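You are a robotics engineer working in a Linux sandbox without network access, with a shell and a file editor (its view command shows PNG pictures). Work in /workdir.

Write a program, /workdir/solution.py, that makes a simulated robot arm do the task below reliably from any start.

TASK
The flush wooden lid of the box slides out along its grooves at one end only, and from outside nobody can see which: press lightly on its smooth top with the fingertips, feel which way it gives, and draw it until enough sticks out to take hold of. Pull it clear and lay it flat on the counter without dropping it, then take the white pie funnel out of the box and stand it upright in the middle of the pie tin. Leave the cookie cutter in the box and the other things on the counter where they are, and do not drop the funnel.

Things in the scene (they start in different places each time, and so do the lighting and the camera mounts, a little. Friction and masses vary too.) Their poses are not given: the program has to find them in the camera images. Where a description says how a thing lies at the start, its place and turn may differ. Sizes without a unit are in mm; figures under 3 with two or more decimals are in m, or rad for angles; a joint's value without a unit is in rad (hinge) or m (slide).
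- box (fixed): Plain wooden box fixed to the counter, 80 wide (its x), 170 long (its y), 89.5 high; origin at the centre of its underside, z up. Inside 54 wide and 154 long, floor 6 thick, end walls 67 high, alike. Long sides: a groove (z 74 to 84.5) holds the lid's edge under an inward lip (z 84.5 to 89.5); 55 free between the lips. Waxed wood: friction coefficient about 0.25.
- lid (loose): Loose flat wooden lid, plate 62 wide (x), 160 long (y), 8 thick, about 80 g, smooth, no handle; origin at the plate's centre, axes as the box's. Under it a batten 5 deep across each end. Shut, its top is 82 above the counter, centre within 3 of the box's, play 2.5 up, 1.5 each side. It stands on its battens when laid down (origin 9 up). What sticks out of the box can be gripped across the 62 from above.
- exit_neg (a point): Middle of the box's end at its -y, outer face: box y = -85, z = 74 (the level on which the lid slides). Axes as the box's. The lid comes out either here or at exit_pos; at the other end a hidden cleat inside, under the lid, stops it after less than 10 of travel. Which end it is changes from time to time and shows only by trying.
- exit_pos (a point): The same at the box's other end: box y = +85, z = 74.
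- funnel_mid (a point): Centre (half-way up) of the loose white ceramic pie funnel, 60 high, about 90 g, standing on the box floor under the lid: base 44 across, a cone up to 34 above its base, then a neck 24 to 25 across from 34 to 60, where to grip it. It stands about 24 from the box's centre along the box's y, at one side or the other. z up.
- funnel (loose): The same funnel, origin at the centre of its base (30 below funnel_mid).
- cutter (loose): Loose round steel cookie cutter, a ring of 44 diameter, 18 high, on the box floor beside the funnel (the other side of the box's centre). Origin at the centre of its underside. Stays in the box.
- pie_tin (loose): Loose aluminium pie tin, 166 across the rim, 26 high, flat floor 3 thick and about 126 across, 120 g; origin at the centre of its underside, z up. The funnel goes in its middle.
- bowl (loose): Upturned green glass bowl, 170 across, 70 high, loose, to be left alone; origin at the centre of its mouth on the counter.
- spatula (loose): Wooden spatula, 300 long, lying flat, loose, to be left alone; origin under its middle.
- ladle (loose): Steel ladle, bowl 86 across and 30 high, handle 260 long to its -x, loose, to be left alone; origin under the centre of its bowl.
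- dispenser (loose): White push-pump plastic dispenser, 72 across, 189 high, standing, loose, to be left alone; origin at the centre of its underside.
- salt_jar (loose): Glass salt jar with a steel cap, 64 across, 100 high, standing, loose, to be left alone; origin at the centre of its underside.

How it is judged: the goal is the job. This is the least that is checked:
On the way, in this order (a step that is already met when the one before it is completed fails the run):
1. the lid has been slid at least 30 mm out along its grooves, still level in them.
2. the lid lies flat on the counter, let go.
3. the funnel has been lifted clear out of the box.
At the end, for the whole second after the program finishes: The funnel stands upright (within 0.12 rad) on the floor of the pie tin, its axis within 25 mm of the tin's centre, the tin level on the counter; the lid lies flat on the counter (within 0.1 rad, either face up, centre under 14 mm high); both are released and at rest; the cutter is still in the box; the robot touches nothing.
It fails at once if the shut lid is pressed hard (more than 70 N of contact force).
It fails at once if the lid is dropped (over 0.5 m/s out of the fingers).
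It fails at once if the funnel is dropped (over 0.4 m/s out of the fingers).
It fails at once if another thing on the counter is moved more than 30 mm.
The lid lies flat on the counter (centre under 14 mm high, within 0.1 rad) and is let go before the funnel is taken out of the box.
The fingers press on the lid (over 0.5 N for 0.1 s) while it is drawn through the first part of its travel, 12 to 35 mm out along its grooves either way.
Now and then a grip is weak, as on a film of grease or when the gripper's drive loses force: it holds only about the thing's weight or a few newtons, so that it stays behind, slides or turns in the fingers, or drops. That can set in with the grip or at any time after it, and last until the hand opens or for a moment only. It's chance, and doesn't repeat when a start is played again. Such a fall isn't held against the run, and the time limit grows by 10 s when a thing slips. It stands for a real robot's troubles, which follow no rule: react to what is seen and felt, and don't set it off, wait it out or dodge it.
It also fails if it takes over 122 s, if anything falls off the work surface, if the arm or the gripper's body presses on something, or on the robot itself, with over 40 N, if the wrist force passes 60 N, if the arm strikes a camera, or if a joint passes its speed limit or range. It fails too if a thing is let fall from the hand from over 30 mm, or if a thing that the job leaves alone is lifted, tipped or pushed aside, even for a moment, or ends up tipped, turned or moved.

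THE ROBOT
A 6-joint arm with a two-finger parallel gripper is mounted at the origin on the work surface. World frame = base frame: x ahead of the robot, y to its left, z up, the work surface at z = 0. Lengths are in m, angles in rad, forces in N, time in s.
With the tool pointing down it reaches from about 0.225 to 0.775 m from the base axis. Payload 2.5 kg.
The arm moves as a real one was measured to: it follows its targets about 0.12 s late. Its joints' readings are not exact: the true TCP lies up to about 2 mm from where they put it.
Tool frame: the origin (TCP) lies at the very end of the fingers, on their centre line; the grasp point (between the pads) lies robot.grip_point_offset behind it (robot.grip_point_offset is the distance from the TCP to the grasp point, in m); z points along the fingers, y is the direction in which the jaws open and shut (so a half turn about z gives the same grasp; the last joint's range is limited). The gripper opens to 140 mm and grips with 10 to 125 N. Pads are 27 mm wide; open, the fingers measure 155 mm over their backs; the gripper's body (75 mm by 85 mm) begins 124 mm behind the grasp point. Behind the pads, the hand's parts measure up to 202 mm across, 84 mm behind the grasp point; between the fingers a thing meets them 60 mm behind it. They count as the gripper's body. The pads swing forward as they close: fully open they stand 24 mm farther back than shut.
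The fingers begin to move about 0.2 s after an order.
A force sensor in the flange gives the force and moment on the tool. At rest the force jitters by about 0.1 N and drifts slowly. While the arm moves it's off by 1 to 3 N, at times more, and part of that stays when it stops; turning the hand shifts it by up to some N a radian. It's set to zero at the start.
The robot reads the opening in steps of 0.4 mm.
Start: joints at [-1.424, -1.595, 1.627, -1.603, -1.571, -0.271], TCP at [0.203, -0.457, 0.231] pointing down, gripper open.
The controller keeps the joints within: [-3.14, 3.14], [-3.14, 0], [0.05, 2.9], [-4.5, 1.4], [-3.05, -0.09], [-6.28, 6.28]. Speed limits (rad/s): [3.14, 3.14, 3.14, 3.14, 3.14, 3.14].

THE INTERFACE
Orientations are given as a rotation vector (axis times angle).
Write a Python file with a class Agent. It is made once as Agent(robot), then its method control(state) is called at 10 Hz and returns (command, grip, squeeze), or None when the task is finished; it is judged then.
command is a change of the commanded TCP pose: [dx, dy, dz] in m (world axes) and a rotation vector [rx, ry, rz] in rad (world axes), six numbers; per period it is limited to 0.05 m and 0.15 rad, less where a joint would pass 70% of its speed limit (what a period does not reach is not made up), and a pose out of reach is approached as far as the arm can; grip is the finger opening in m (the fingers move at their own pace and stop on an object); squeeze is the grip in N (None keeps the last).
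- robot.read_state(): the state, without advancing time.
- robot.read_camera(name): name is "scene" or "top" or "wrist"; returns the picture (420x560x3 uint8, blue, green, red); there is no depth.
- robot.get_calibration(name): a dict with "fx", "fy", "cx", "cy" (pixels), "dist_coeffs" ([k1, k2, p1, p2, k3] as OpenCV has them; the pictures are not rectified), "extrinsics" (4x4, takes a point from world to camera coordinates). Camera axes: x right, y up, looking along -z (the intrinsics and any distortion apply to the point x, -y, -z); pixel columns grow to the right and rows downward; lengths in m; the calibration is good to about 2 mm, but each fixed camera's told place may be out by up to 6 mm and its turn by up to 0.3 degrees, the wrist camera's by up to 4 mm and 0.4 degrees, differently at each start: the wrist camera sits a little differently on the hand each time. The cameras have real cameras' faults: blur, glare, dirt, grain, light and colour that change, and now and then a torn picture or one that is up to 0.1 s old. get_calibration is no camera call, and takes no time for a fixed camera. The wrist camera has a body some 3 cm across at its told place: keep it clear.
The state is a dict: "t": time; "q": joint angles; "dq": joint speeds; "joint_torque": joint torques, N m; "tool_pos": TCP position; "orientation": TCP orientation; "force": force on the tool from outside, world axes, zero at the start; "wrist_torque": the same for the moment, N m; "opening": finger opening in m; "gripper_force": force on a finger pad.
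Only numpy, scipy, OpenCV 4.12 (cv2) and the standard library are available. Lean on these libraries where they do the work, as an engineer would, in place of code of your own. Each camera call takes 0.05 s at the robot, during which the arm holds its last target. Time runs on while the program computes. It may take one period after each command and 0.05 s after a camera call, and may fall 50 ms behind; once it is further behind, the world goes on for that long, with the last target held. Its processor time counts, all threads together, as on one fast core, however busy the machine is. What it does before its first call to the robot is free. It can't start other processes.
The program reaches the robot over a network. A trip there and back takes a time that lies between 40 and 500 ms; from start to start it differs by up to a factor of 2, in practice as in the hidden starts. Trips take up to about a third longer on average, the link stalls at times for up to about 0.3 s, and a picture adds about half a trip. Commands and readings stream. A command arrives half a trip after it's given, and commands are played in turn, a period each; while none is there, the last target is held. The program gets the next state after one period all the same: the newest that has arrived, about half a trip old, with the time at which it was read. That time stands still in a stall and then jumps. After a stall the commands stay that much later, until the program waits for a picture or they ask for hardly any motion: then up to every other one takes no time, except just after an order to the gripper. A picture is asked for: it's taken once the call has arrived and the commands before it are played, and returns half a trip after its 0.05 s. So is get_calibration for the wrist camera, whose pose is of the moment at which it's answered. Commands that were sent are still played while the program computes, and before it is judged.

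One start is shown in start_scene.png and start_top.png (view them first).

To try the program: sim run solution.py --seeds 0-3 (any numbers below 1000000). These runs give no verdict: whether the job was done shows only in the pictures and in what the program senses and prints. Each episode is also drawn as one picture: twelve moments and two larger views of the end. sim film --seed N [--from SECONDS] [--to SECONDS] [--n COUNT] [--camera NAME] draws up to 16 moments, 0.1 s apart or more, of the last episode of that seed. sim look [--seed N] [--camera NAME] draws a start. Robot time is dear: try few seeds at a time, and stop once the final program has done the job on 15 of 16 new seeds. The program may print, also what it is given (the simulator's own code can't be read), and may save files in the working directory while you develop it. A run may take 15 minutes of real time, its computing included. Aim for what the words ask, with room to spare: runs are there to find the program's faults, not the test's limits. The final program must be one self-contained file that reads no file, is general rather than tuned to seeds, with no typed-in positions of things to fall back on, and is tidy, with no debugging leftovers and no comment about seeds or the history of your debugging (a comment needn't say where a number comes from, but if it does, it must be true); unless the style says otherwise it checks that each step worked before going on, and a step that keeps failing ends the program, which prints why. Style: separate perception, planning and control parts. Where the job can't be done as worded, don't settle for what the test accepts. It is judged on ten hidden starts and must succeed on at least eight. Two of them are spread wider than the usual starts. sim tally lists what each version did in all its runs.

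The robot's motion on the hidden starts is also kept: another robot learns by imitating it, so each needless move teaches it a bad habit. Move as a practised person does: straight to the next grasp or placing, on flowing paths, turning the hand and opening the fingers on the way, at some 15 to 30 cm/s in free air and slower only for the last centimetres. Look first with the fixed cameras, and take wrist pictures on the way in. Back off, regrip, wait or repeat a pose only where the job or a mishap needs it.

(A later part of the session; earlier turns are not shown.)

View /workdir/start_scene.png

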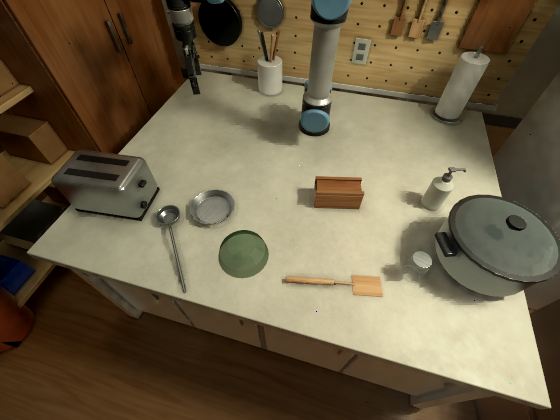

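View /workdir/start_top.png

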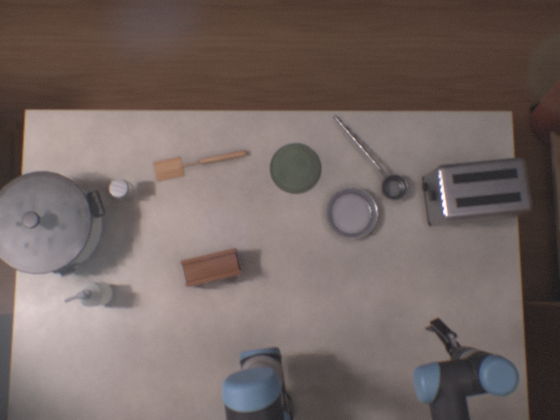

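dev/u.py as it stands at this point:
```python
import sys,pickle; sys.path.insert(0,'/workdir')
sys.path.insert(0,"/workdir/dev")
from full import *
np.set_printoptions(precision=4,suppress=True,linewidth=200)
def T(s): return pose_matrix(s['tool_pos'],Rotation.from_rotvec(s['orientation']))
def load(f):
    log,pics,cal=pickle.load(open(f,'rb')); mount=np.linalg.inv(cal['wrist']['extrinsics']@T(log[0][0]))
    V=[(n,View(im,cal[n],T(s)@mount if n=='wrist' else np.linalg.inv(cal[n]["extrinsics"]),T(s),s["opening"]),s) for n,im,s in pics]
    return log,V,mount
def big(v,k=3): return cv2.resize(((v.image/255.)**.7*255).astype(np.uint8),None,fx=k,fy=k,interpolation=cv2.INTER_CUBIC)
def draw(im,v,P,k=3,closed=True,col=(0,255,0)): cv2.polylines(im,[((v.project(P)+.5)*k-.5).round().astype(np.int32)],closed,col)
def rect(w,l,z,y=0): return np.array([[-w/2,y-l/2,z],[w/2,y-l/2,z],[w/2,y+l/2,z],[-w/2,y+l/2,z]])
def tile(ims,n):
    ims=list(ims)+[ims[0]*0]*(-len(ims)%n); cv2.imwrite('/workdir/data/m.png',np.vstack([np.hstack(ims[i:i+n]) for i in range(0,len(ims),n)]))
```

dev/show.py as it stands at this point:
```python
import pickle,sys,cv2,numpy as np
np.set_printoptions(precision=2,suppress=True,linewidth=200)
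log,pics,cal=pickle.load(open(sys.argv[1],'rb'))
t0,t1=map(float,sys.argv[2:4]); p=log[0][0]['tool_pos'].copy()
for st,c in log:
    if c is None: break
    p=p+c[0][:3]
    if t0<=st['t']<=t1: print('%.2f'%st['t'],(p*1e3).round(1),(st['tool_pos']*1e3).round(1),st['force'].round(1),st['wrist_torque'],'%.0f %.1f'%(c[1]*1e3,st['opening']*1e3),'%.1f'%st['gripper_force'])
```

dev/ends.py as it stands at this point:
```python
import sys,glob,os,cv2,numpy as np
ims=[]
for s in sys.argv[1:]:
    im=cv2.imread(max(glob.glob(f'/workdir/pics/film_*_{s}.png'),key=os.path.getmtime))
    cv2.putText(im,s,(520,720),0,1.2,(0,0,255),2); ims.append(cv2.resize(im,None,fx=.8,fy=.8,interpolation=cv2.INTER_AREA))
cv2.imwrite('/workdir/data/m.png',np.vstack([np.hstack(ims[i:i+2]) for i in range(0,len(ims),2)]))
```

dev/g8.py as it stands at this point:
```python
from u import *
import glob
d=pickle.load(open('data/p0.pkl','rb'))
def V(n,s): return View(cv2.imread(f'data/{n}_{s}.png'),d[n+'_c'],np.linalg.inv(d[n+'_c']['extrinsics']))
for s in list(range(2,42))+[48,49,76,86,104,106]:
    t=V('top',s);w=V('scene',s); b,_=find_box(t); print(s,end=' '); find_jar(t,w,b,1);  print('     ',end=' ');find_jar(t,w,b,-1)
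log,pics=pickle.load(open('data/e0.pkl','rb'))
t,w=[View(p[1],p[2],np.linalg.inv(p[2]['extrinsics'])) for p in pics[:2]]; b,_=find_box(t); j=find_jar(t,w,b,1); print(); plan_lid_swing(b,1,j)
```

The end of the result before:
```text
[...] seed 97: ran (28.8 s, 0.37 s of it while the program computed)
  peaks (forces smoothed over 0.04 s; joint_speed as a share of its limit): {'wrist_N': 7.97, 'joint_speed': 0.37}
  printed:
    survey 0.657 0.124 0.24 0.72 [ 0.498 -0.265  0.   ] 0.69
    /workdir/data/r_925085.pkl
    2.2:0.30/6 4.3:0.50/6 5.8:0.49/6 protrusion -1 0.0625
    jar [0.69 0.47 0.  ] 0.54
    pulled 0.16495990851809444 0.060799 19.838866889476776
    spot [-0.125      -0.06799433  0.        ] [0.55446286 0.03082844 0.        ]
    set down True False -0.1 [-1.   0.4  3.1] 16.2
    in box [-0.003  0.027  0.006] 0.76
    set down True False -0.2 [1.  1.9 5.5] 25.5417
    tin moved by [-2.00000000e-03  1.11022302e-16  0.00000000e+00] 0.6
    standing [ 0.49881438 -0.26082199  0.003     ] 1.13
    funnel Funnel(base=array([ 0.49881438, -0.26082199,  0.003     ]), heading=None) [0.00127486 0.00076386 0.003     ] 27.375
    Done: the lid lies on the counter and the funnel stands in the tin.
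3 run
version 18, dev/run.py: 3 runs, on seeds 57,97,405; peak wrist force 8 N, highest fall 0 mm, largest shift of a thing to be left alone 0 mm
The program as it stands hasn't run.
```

```bash
cd /workdir && cat > dev/t6.py <<'E'
from u import *
d=pickle.load(open('data/p0.pkl','rb'))
def V(n,s): return View(cv2.imread(f'data/{n}_{s}.png'),d[n+'_c'],np.linalg.inv(d[n+'_c']['extrinsics']))
R=[]
for s in range(2,122):
    t=V('top',s); b,_=find_box(t)
    nose=b.to_world([-0.031,0.251,0]); R.append((np.linalg.norm(nose[:2]-[0.33,0.43]),s,t,b))
R.sort(key=lambda r:r[0]); ims=[]
B=np.array([[r[3].x,r[3].y,r[3].yaw] for r in R]); print(B.min(0),B.max(0),B.mean(0),B.std(0))
for dist,s,t,b in R[:12]:
    im=big(t,3); draw(im,t,b.to_world(rect(LID_W,LID_L,0.08,0.171))); draw(im,t,b.to_world(rect(0.16,0.085,0.17,0.195)),col=(0,0,255))
    p=(t.project([0.40,0.33,0.08])*3).astype(int); im=im[p[1]-170:p[1]+190,p[0]-240:p[0]+220].copy(); cv2.putText(im,f'{s} {dist:.3f}',(5,20),0,.6,(0,0,255)); ims.append(im)
tile(ims,4)
E
python3 dev/t6.py; python3 dev/show.py data/r_925085.pkl 10.5 13.5 | cut -c1-170
```

View /workdir/data/m.png

```text
[ 0.4343 -0.0945 -0.2618] [0.6935 0.178  0.2618] [ 0.5506  0.064  -0.0201] [0.0677 0.0643 0.143 ]
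10.54 [684.6  26.   70.4] [684.6  26.   80.4] [-0.6 -0.7 -0.3] [ 0.01 -0.01  0.  ] 40 89.9 0.0
10.66 [684.6  26.   70.4] [684.5  26.   73.1] [-1.1  0.  -0.3] [ 0.01 -0.01 -0.  ] 40 89.9 0.0
10.74 [684.6  26.   70.4] [684.5  26.   71. ] [-0.5 -0.7 -0.1] [ 0.02 -0.   -0.  ] 40 89.9 0.0
10.86 [684.6  26.   70.4] [684.6  26.   70.4] [-0.4 -0.6 -0.3] [ 0.02 -0.02  0.  ] 40 82.1 0.0
10.95 [685.3  23.2  71.5] [684.5  26.   70.4] [-2.7 -1.1  1.8] [-0.05  0.81  0.  ] 40 60.8 20.1
11.05 [687.5  14.4  72.7] [684.5  26.   70.5] [-1.9 -0.7  1.3] [-0.02  0.53  0.01] 40 60.8 20.0
11.15 [690.3   3.5  72.9] [684.5  26.   70.4] [-2.  -0.6  1.3] [-0.02  0.54  0.01] 40 60.8 20.0
11.25 [693.1  -7.5  73.2] [684.5  26.   70.4] [-2.  -0.5  1.3] [0.02 0.53 0.01] 40 60.8 20.0
11.36 [695.8 -18.5  73.4] [684.8  24.8  70.8] [-0.   0.  -1.1] [0.05 0.1  0.01] 40 60.8 19.8
11.45 [698.6 -29.5  73.6] [685.9  20.4  71.7] [-1.5  0.3  0.1] [0.08 0.23 0.01] 40 60.8 19.8
11.55 [701.4 -40.4  73.8] [688.   11.9  72.5] [-1.7  0.2 -0.9] [0.07 0.42 0.03] 40 60.8 19.8
11.65 [704.1 -51.4  74. ] [690.7   1.4  72.8] [-1.6  0.2 -0.5] [0.02 0.35 0.03] 40 60.8 19.8
11.76 [706.9 -62.4  74.2] [693.7 -10.5  73. ] [-2.   0.1 -1.4] [0.01 0.32 0.05] 40 60.8 19.8
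11.85 [709.1 -71.2  74.4] [696.2 -20.5  73.2] [-1.6 -0.3 -1.1] [0.02 0.28 0.05] 40 60.8 19.8
11.96 [709.9 -74.3  74.4] [699.3 -32.4  73.5] [-2.1 -0.2 -2.1] [0.02 0.24 0.05] 40 60.8 19.8
12.06 [709.9 -74.3  74.4] [702.  -43.4  73.7] [-1.4 -0.2 -1.2] [0.01 0.23 0.05] 40 60.8 19.8
12.15 [709.9 -74.3  74.4] [704.6 -53.4  73.9] [-0.8 -0.4 -0.7] [0.   0.23 0.06] 40 60.8 19.8
12.26 [709.9 -74.3  77.8] [707.3 -64.4  74.1] [-0.9 -0.5 -0.8] [-0.07  0.16  0.05] 40 60.8 19.8
12.79 [709.9 -74.3  88. ] [709.8 -74.3  74.3] [-0.8  0.1 -1. ] [ 0.01 -0.02 -0.01] 40 60.8 19.8
12.90 [709.9 -74.3 104.5] [709.9 -74.3  74.3] [-0.9 -0.  -1.2] [ 0.02 -0.01 -0.01] 40 60.8 19.8
12.99 [708.4 -73.3 118.9] [709.8 -74.3  74.3] [-1.  -0.1 -1.5] [ 0.02 -0.03 -0.01] 40 60.8 19.8
13.09 [702.9 -69.5 126.9] [709.8 -74.3  76. ] [-0.7 -0.1 -2.2] [ 0.02 -0.03 -0.01] 40 60.8 19.8
13.20 [692.4 -62.5 130. ] [709.7 -74.2  83. ] [-0.5  0.5 -2.2] [ 0.01 -0.02 -0.01] 40 60.8 19.8
13.28 [676.2 -51.5 130. ] [709.7 -74.3  93.3] [-1.2 -0.6 -0.8] [ 0.01 -0.02 -0.  ] 40 60.8 19.8
13.39 [658.2 -39.3 130. ] [709.3 -73.9 108.4] [ 0.1 -0.3 -1.8] [-0.01 -0.08 -0.01] 40 60.8 19.8
13.50 [640.3 -27.2 130. ] [705.9 -71.6 120.8] [ 0.4 -1.  -0.8] [-0.06 -0.11 -0.  ] 40 60.8 19.8
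```

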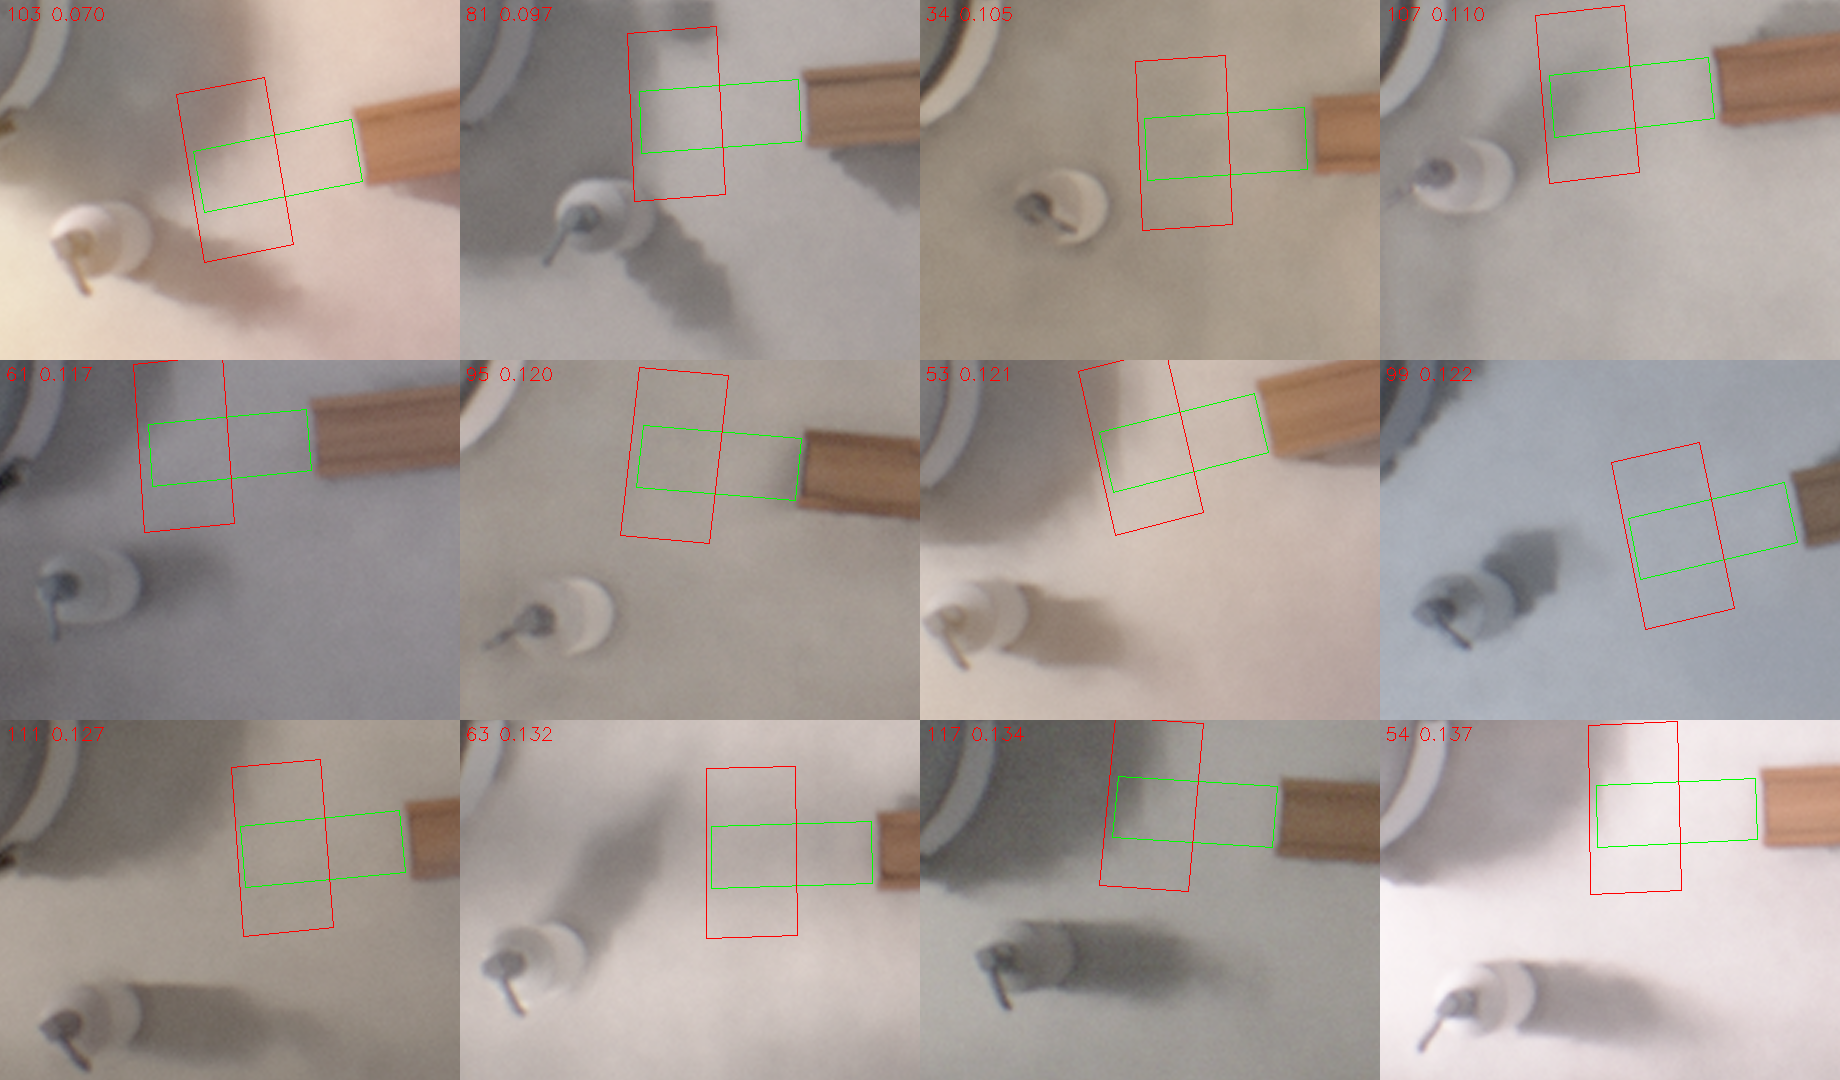

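```bash
cd /workdir && awk 'length>120{print FILENAME": "FNR}' solution.py; sim run solution.py --seeds 500-503 | grep -v drawn; sim tally | tail -1; python3 dev/ends.py 500 501 502 503
```

View /workdir/data/m.png

```text
seed 500: ran (28.07 s, 0.46 s of it while the program computed)
  peaks (forces smoothed over 0.04 s; joint_speed as a share of its limit): {'wrist_N': 10.1, 'joint_speed': 0.51}
  printed:
    Done: the lid lies on the counter and the funnel stands in the tin.
seed 501: ran (26.23 s, 0.41 s of it while the program computed)
  peaks (forces smoothed over 0.04 s; joint_speed as a share of its limit): {'wrist_N': 13.65, 'joint_speed': 0.32}
  printed:
    Done: the lid lies on the counter and the funnel stands in the tin.
seed 502: ran (26.26 s, 0.38 s of it while the program computed)
  peaks (forces smoothed over 0.04 s; joint_speed as a share of its limit): {'wrist_N': 14.19, 'joint_speed': 0.34}
  printed:
    Done: the lid lies on the counter and the funnel stands in the tin.
seed 503: ran (29.8 s, 0.42 s of it while the program computed)
  peaks (forces smoothed over 0.04 s; joint_speed as a share of its limit): {'wrist_N': 10.69, 'joint_speed': 0.29}
  printed:
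    Done: the lid lies on the counter and the funnel stands in the tin.
4 run
version 19, solution.py as it stands: 4 runs, on seeds 500-503; peak wrist force 14 N, highest fall 0 mm, largest shift of a thing to be left alone 0 mm
```

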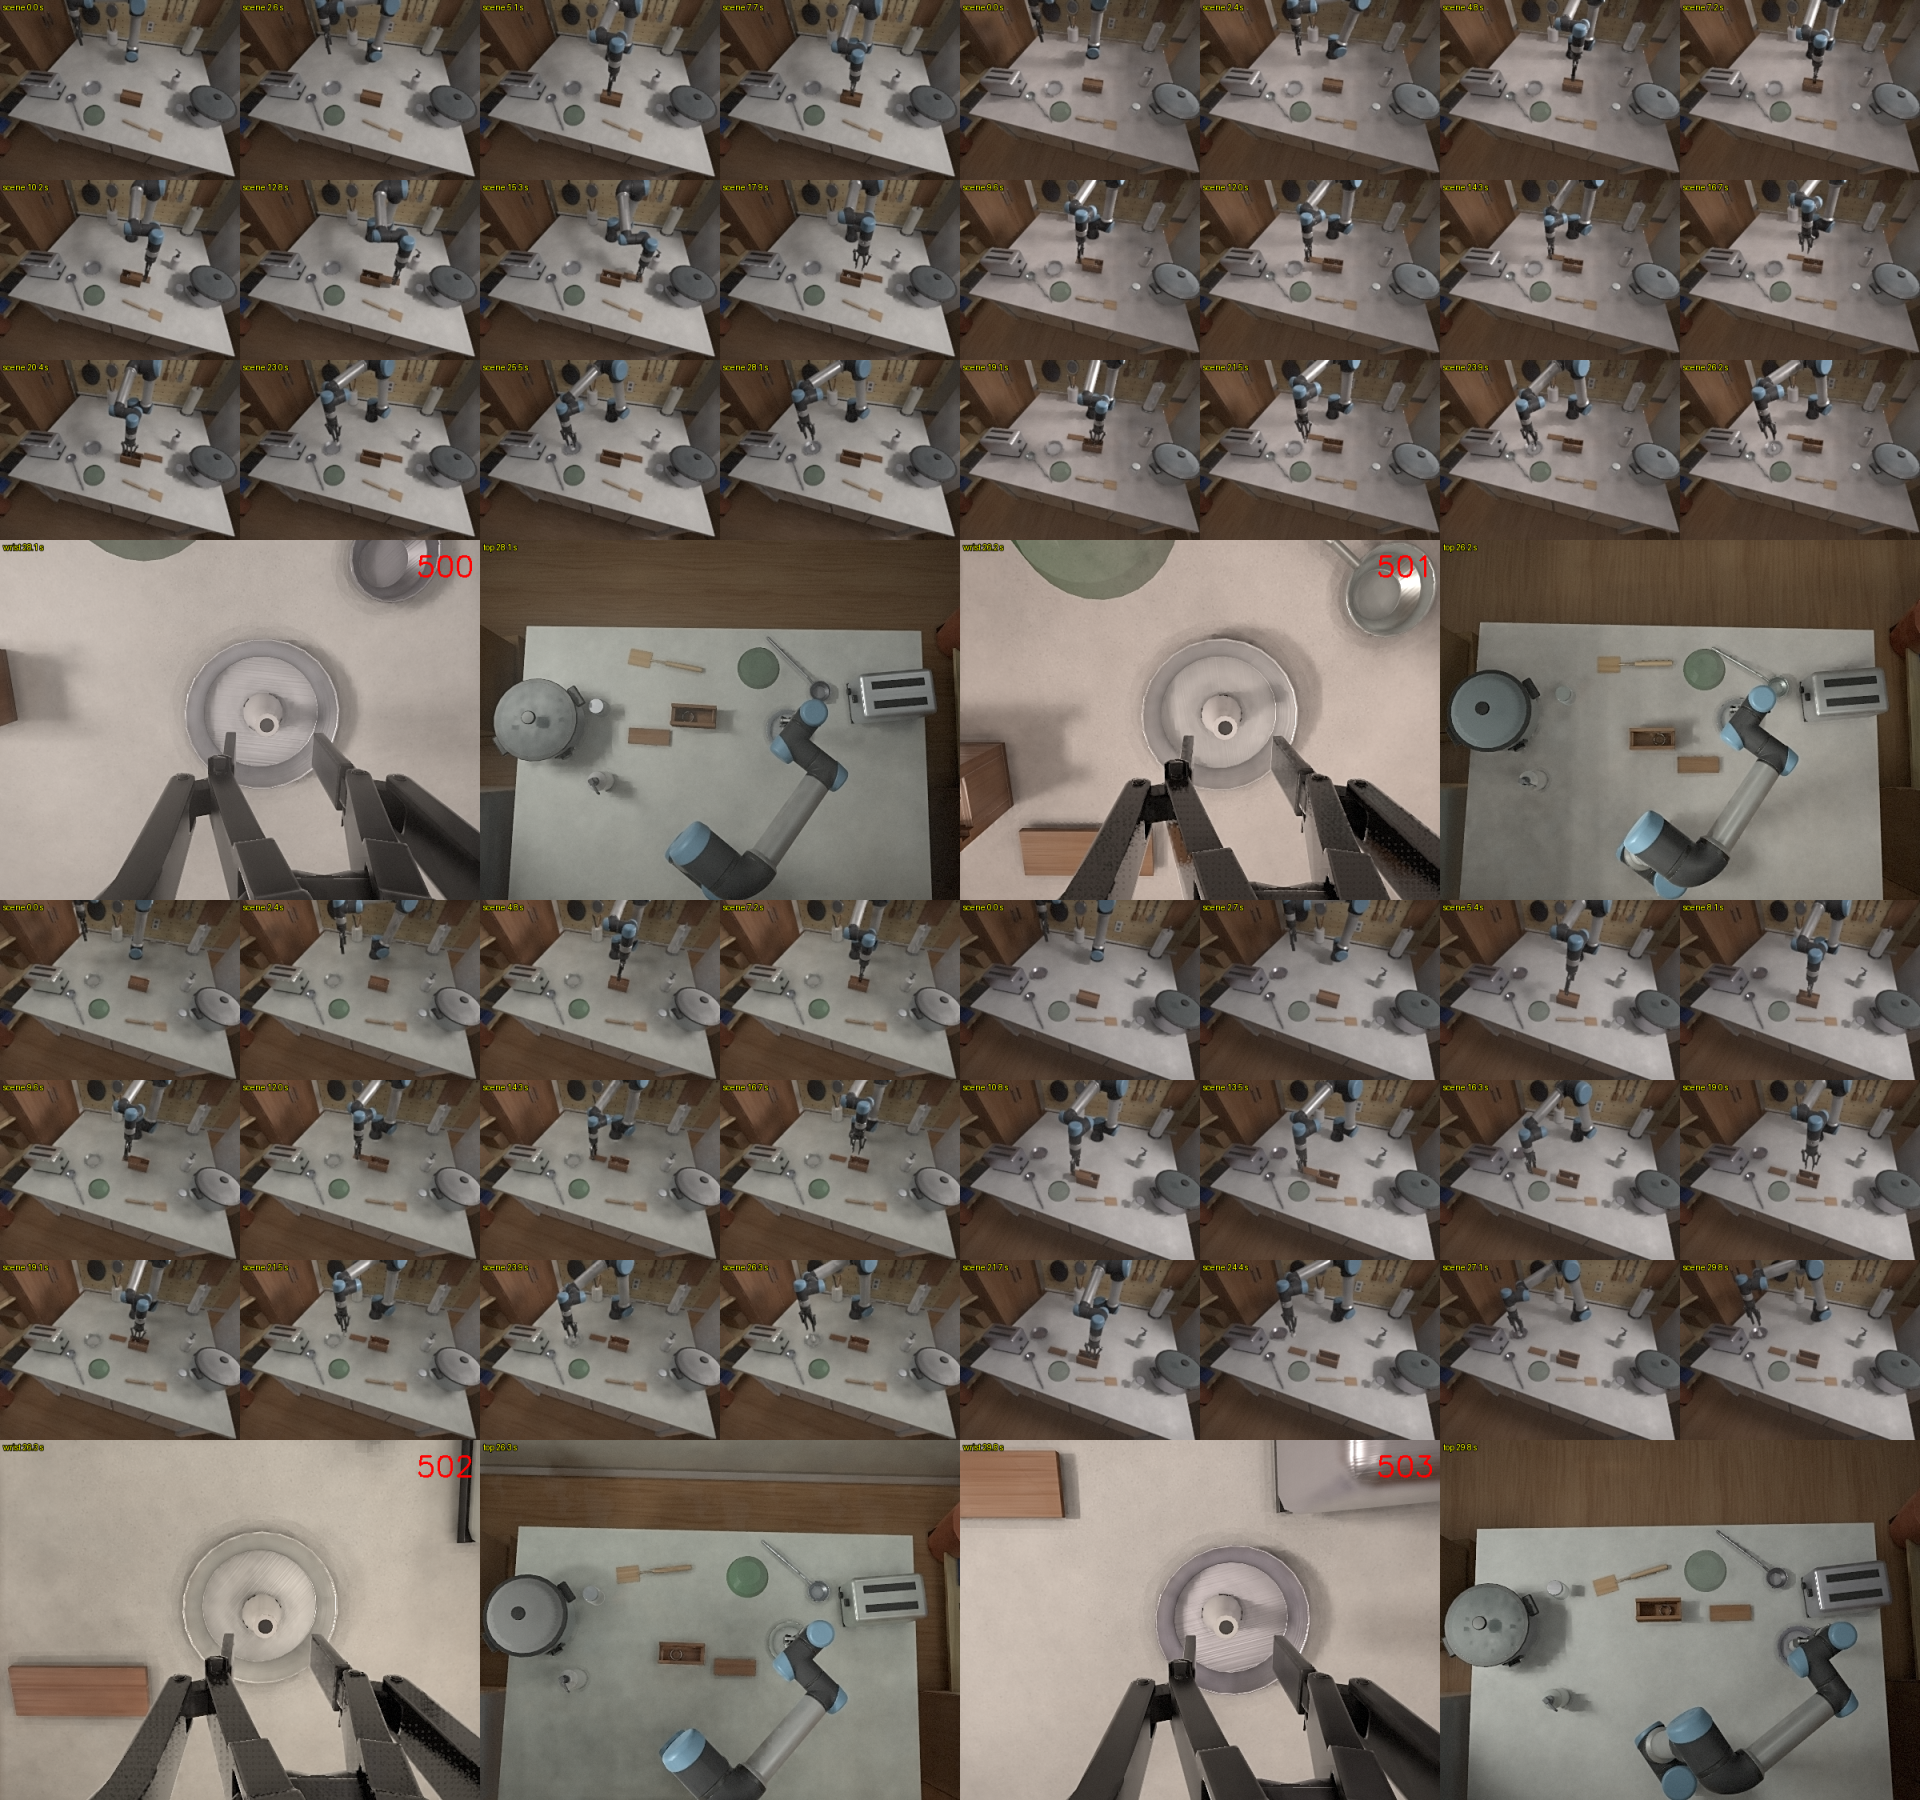

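```bash
cd /workdir && sim run solution.py --seeds 504-507 | grep -v drawn; sim tally | tail -1; python3 dev/ends.py 504 505 506 507
```

View /workdir/data/m.png

```text
seed 504: ran (28.12 s, 0.55 s of it while the program computed)
  peaks (forces smoothed over 0.04 s; joint_speed as a share of its limit): {'wrist_N': 10.8, 'joint_speed': 0.49}
  printed:
    Done: the lid lies on the counter and the funnel stands in the tin.
seed 505: ran (29.78 s, 0.37 s of it while the program computed)
  peaks (forces smoothed over 0.04 s; joint_speed as a share of its limit): {'wrist_N': 11.52, 'joint_speed': 0.53}
  printed:
    Done: the lid lies on the counter and the funnel stands in the tin.
seed 506: ran (25.4 s, 0.35 s of it while the program computed)
  peaks (forces smoothed over 0.04 s; joint_speed as a share of its limit): {'wrist_N': 12.66, 'joint_speed': 0.54}
  printed:
    Done: the lid lies on the counter and the funnel stands in the tin.
seed 507: ran (29.33 s, 0.4 s of it while the program computed)
  peaks (forces smoothed over 0.04 s; joint_speed as a share of its limit): {'wrist_N': 13.77, 'joint_speed': 0.33}
  printed:
    Done: the lid lies on the counter and the funnel stands in the tin.
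4 run
version 19, solution.py as it stands: 8 runs, on seeds 500-507; peak wrist force 14 N, highest fall 0 mm, largest shift of a thing to be left alone 0 mm
```

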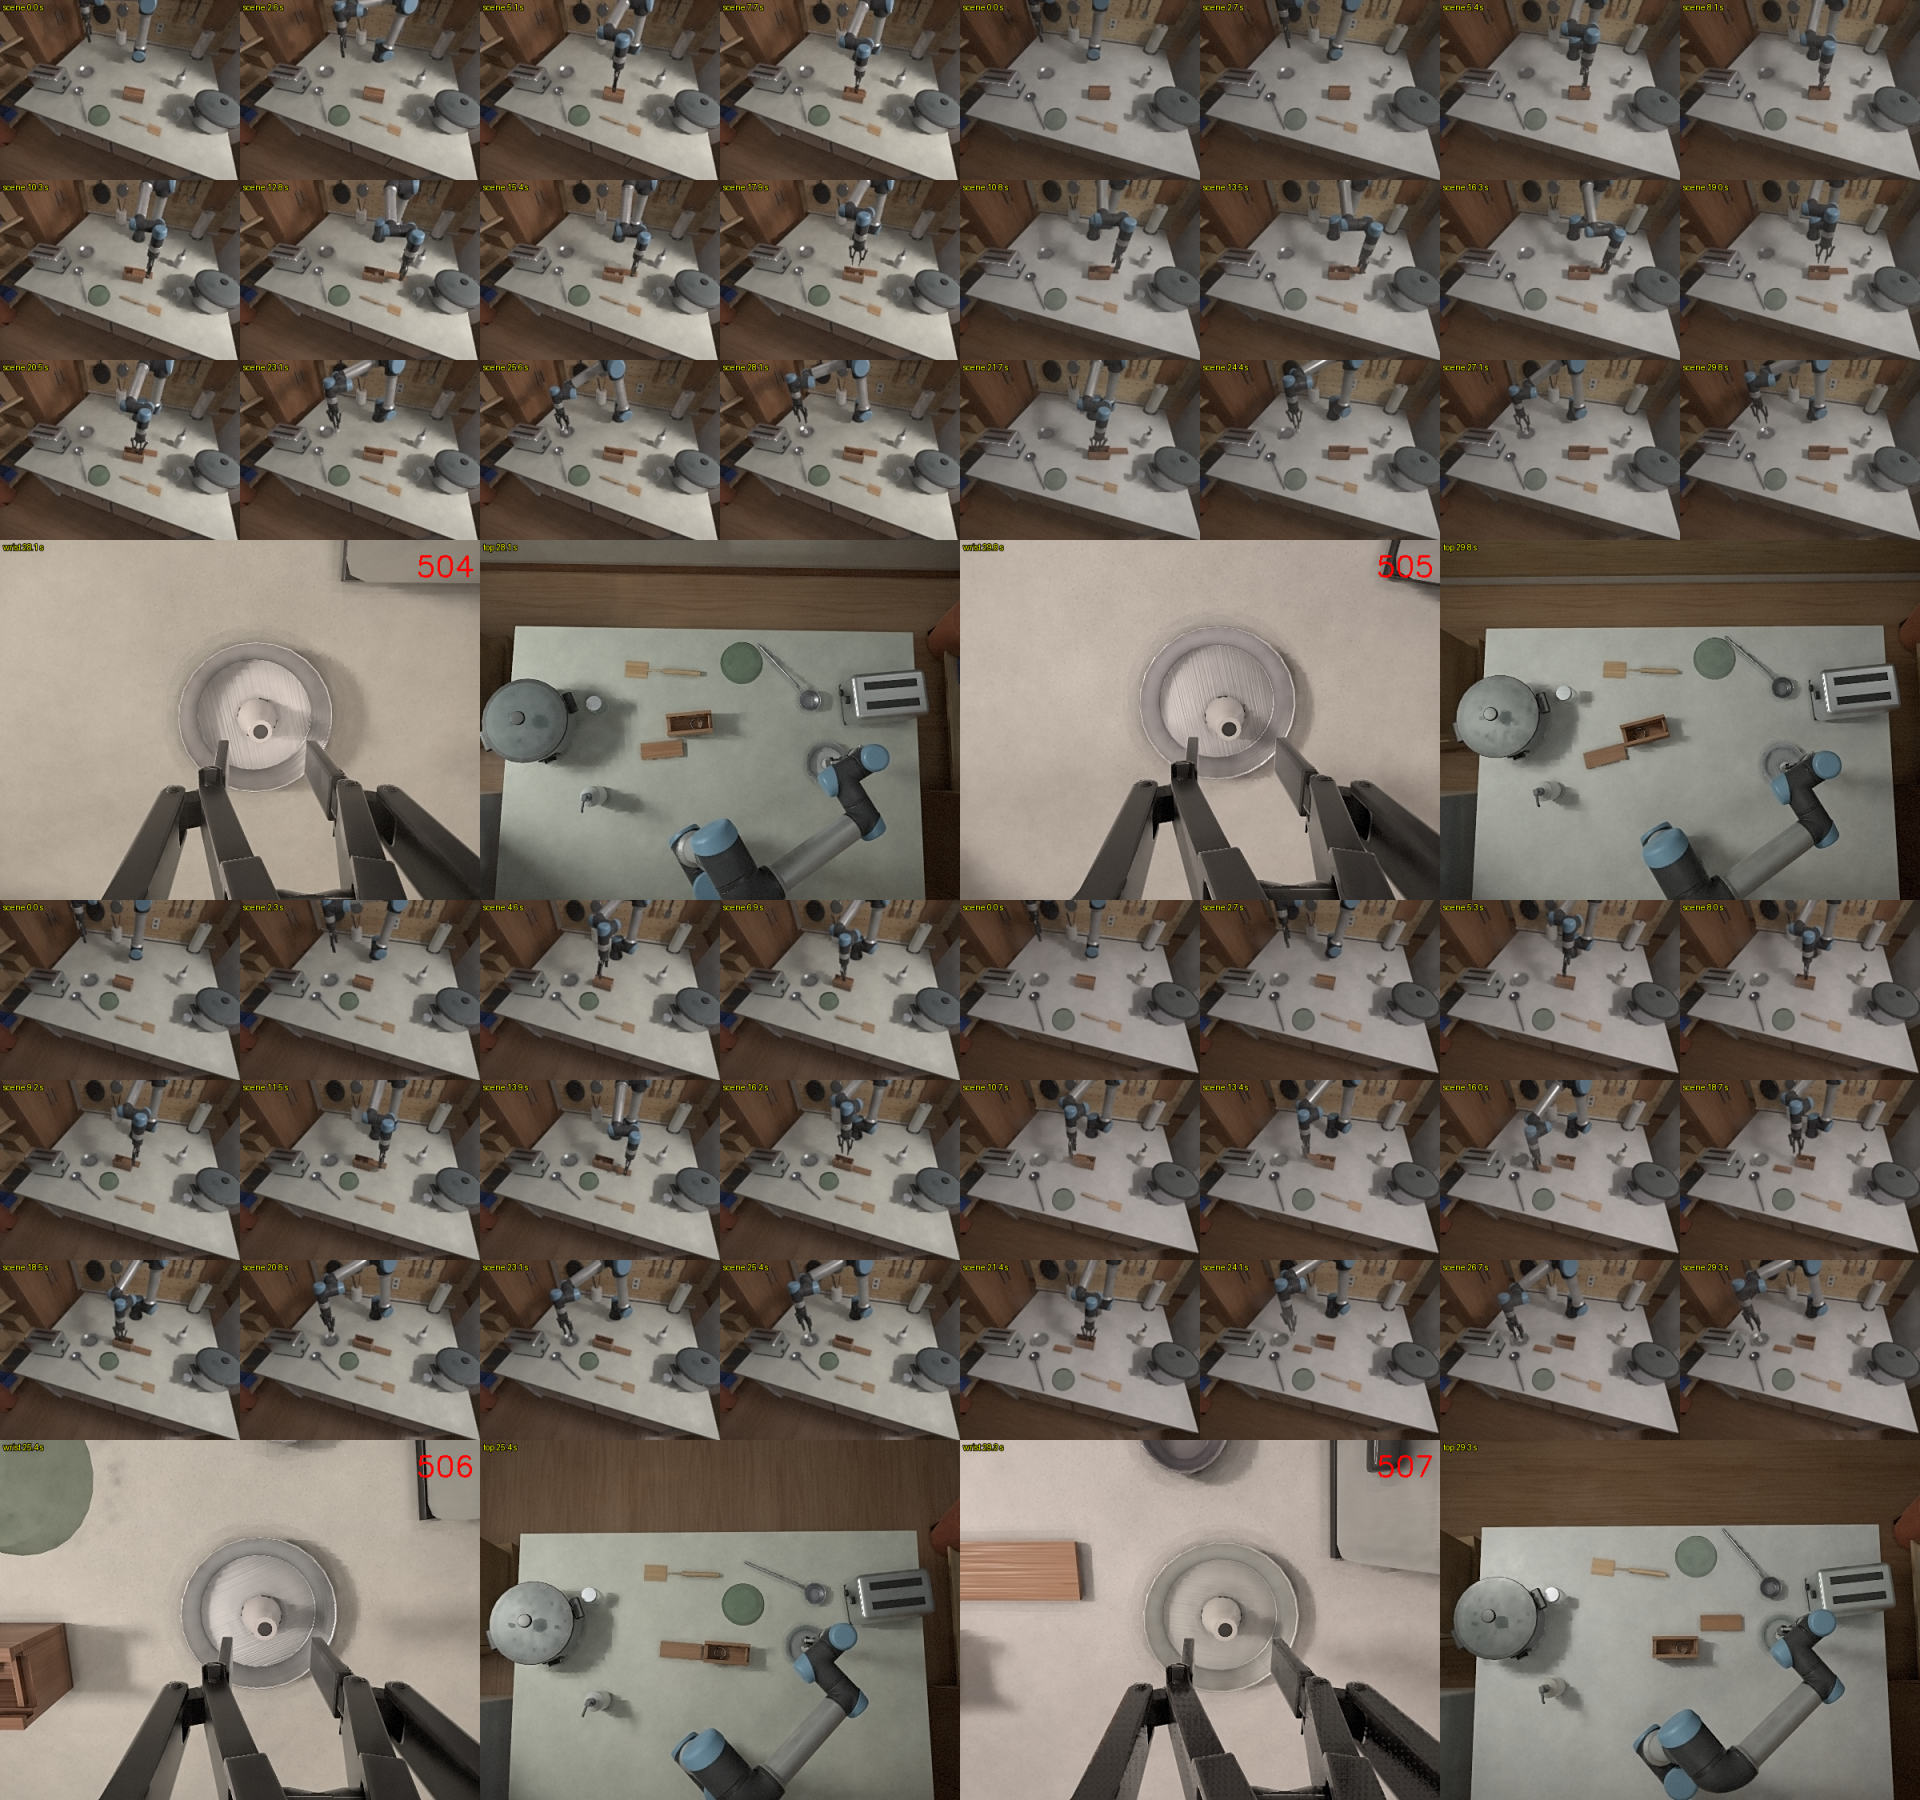

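```bash
cd /workdir && sim run solution.py --seeds 508-511 | grep -v drawn; sim tally | tail -1; python3 dev/ends.py 508 509 510 511
```

View /workdir/data/m.png

```text
seed 508: ran (28.61 s, 0.34 s of it while the program computed)
  peaks (forces smoothed over 0.04 s; joint_speed as a share of its limit): {'wrist_N': 12.68, 'joint_speed': 0.35}
  printed:
    Done: the lid lies on the counter and the funnel stands in the tin.
seed 509: ran (27.92 s, 0.46 s of it while the program computed)
  peaks (forces smoothed over 0.04 s; joint_speed as a share of its limit): {'wrist_N': 11.01, 'joint_speed': 0.27}
  printed:
    Done: the lid lies on the counter and the funnel stands in the tin.
seed 510: ran (27.8 s, 0.54 s of it while the program computed)
  peaks (forces smoothed over 0.04 s; joint_speed as a share of its limit): {'wrist_N': 44.12, 'joint_speed': 0.51}
  printed:
    Done: the lid lies on the counter and the funnel stands in the tin.
seed 511: ran (24.77 s, 0.45 s of it while the program computed)
  peaks (forces smoothed over 0.04 s; joint_speed as a share of its limit): {'wrist_N': 12.19, 'joint_speed': 0.54}
  printed:
    Done: the lid lies on the counter and the funnel stands in the tin.
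4 run
version 19, solution.py as it stands: 12 runs, on seeds 500-511; peak wrist force 44 N, highest fall 0 mm, largest shift of a thing to be left alone 0 mm
```

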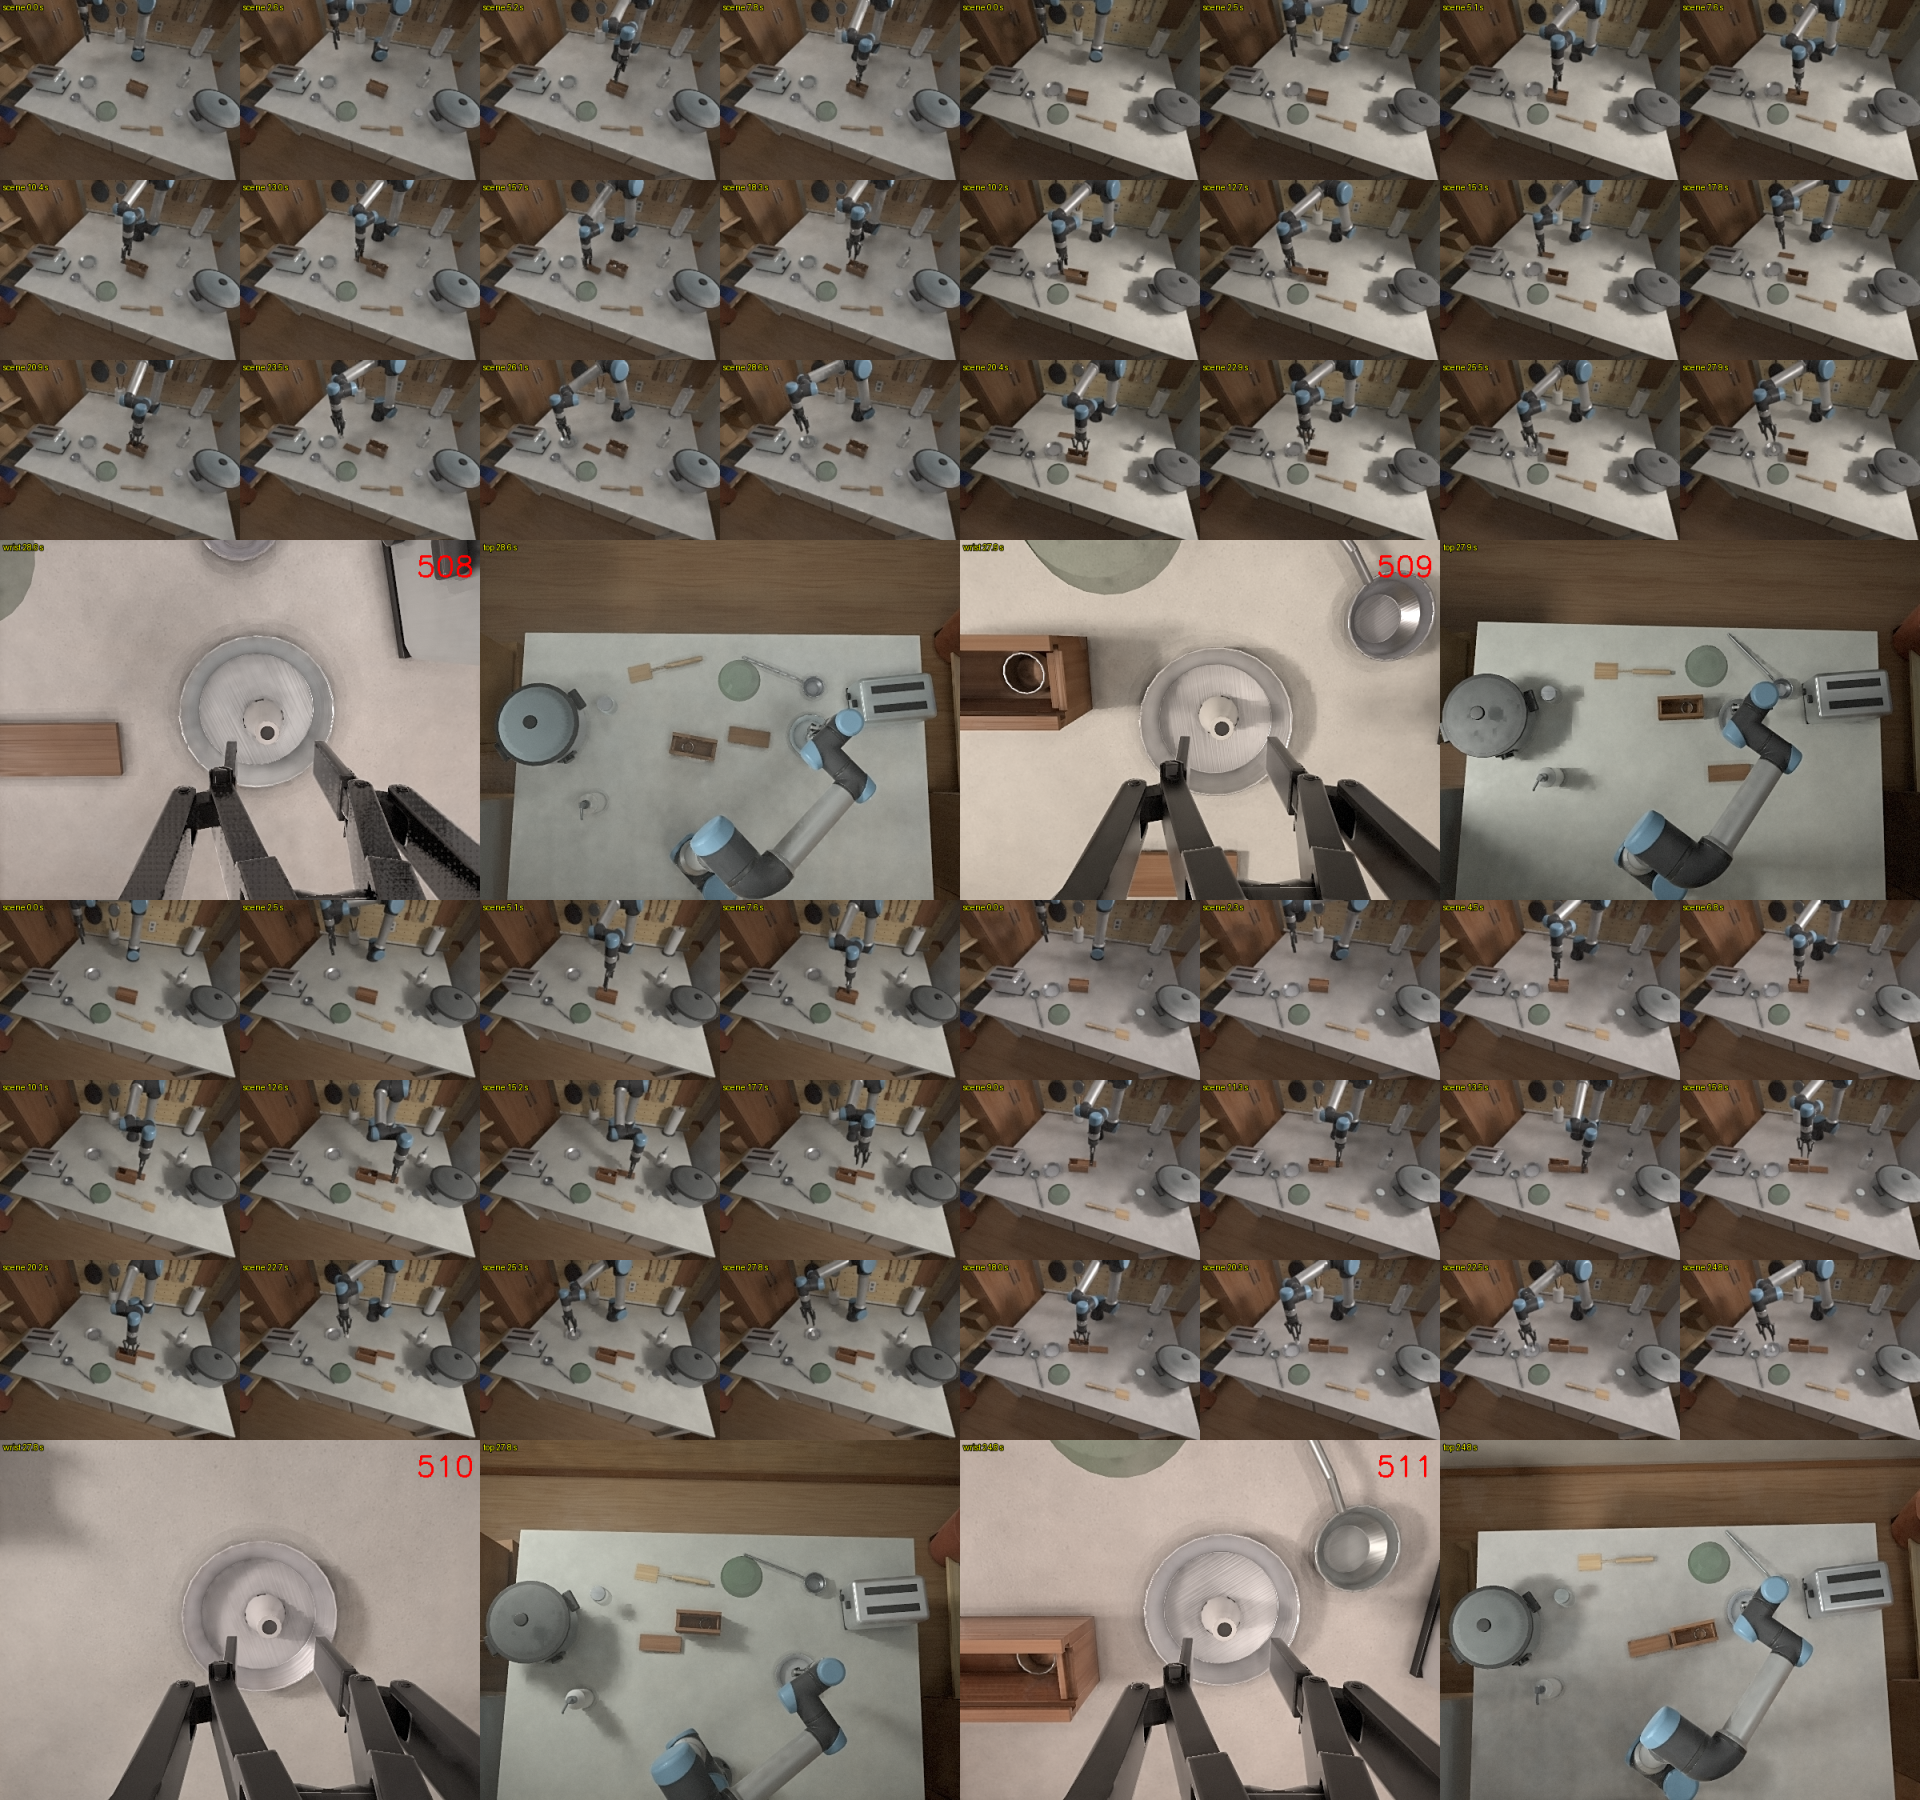

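```bash
cd /workdir && sim film --seed 510 --from 10.4 --to 17 --n 16 --camera wrist; cp $(ls -t pics/part*510.png | head -1) data/m1.png; sim film --seed 510 --from 18.4 --to 26 --n 16 --camera wrist; cp $(ls -t pics/part*510.png | head -1) data/m2.png
```

View /workdir/data/m1.png

View /workdir/data/m2.png

```text
picture: /workdir/pics/part_7_510.png
picture: /workdir/pics/part_8_510.png
```

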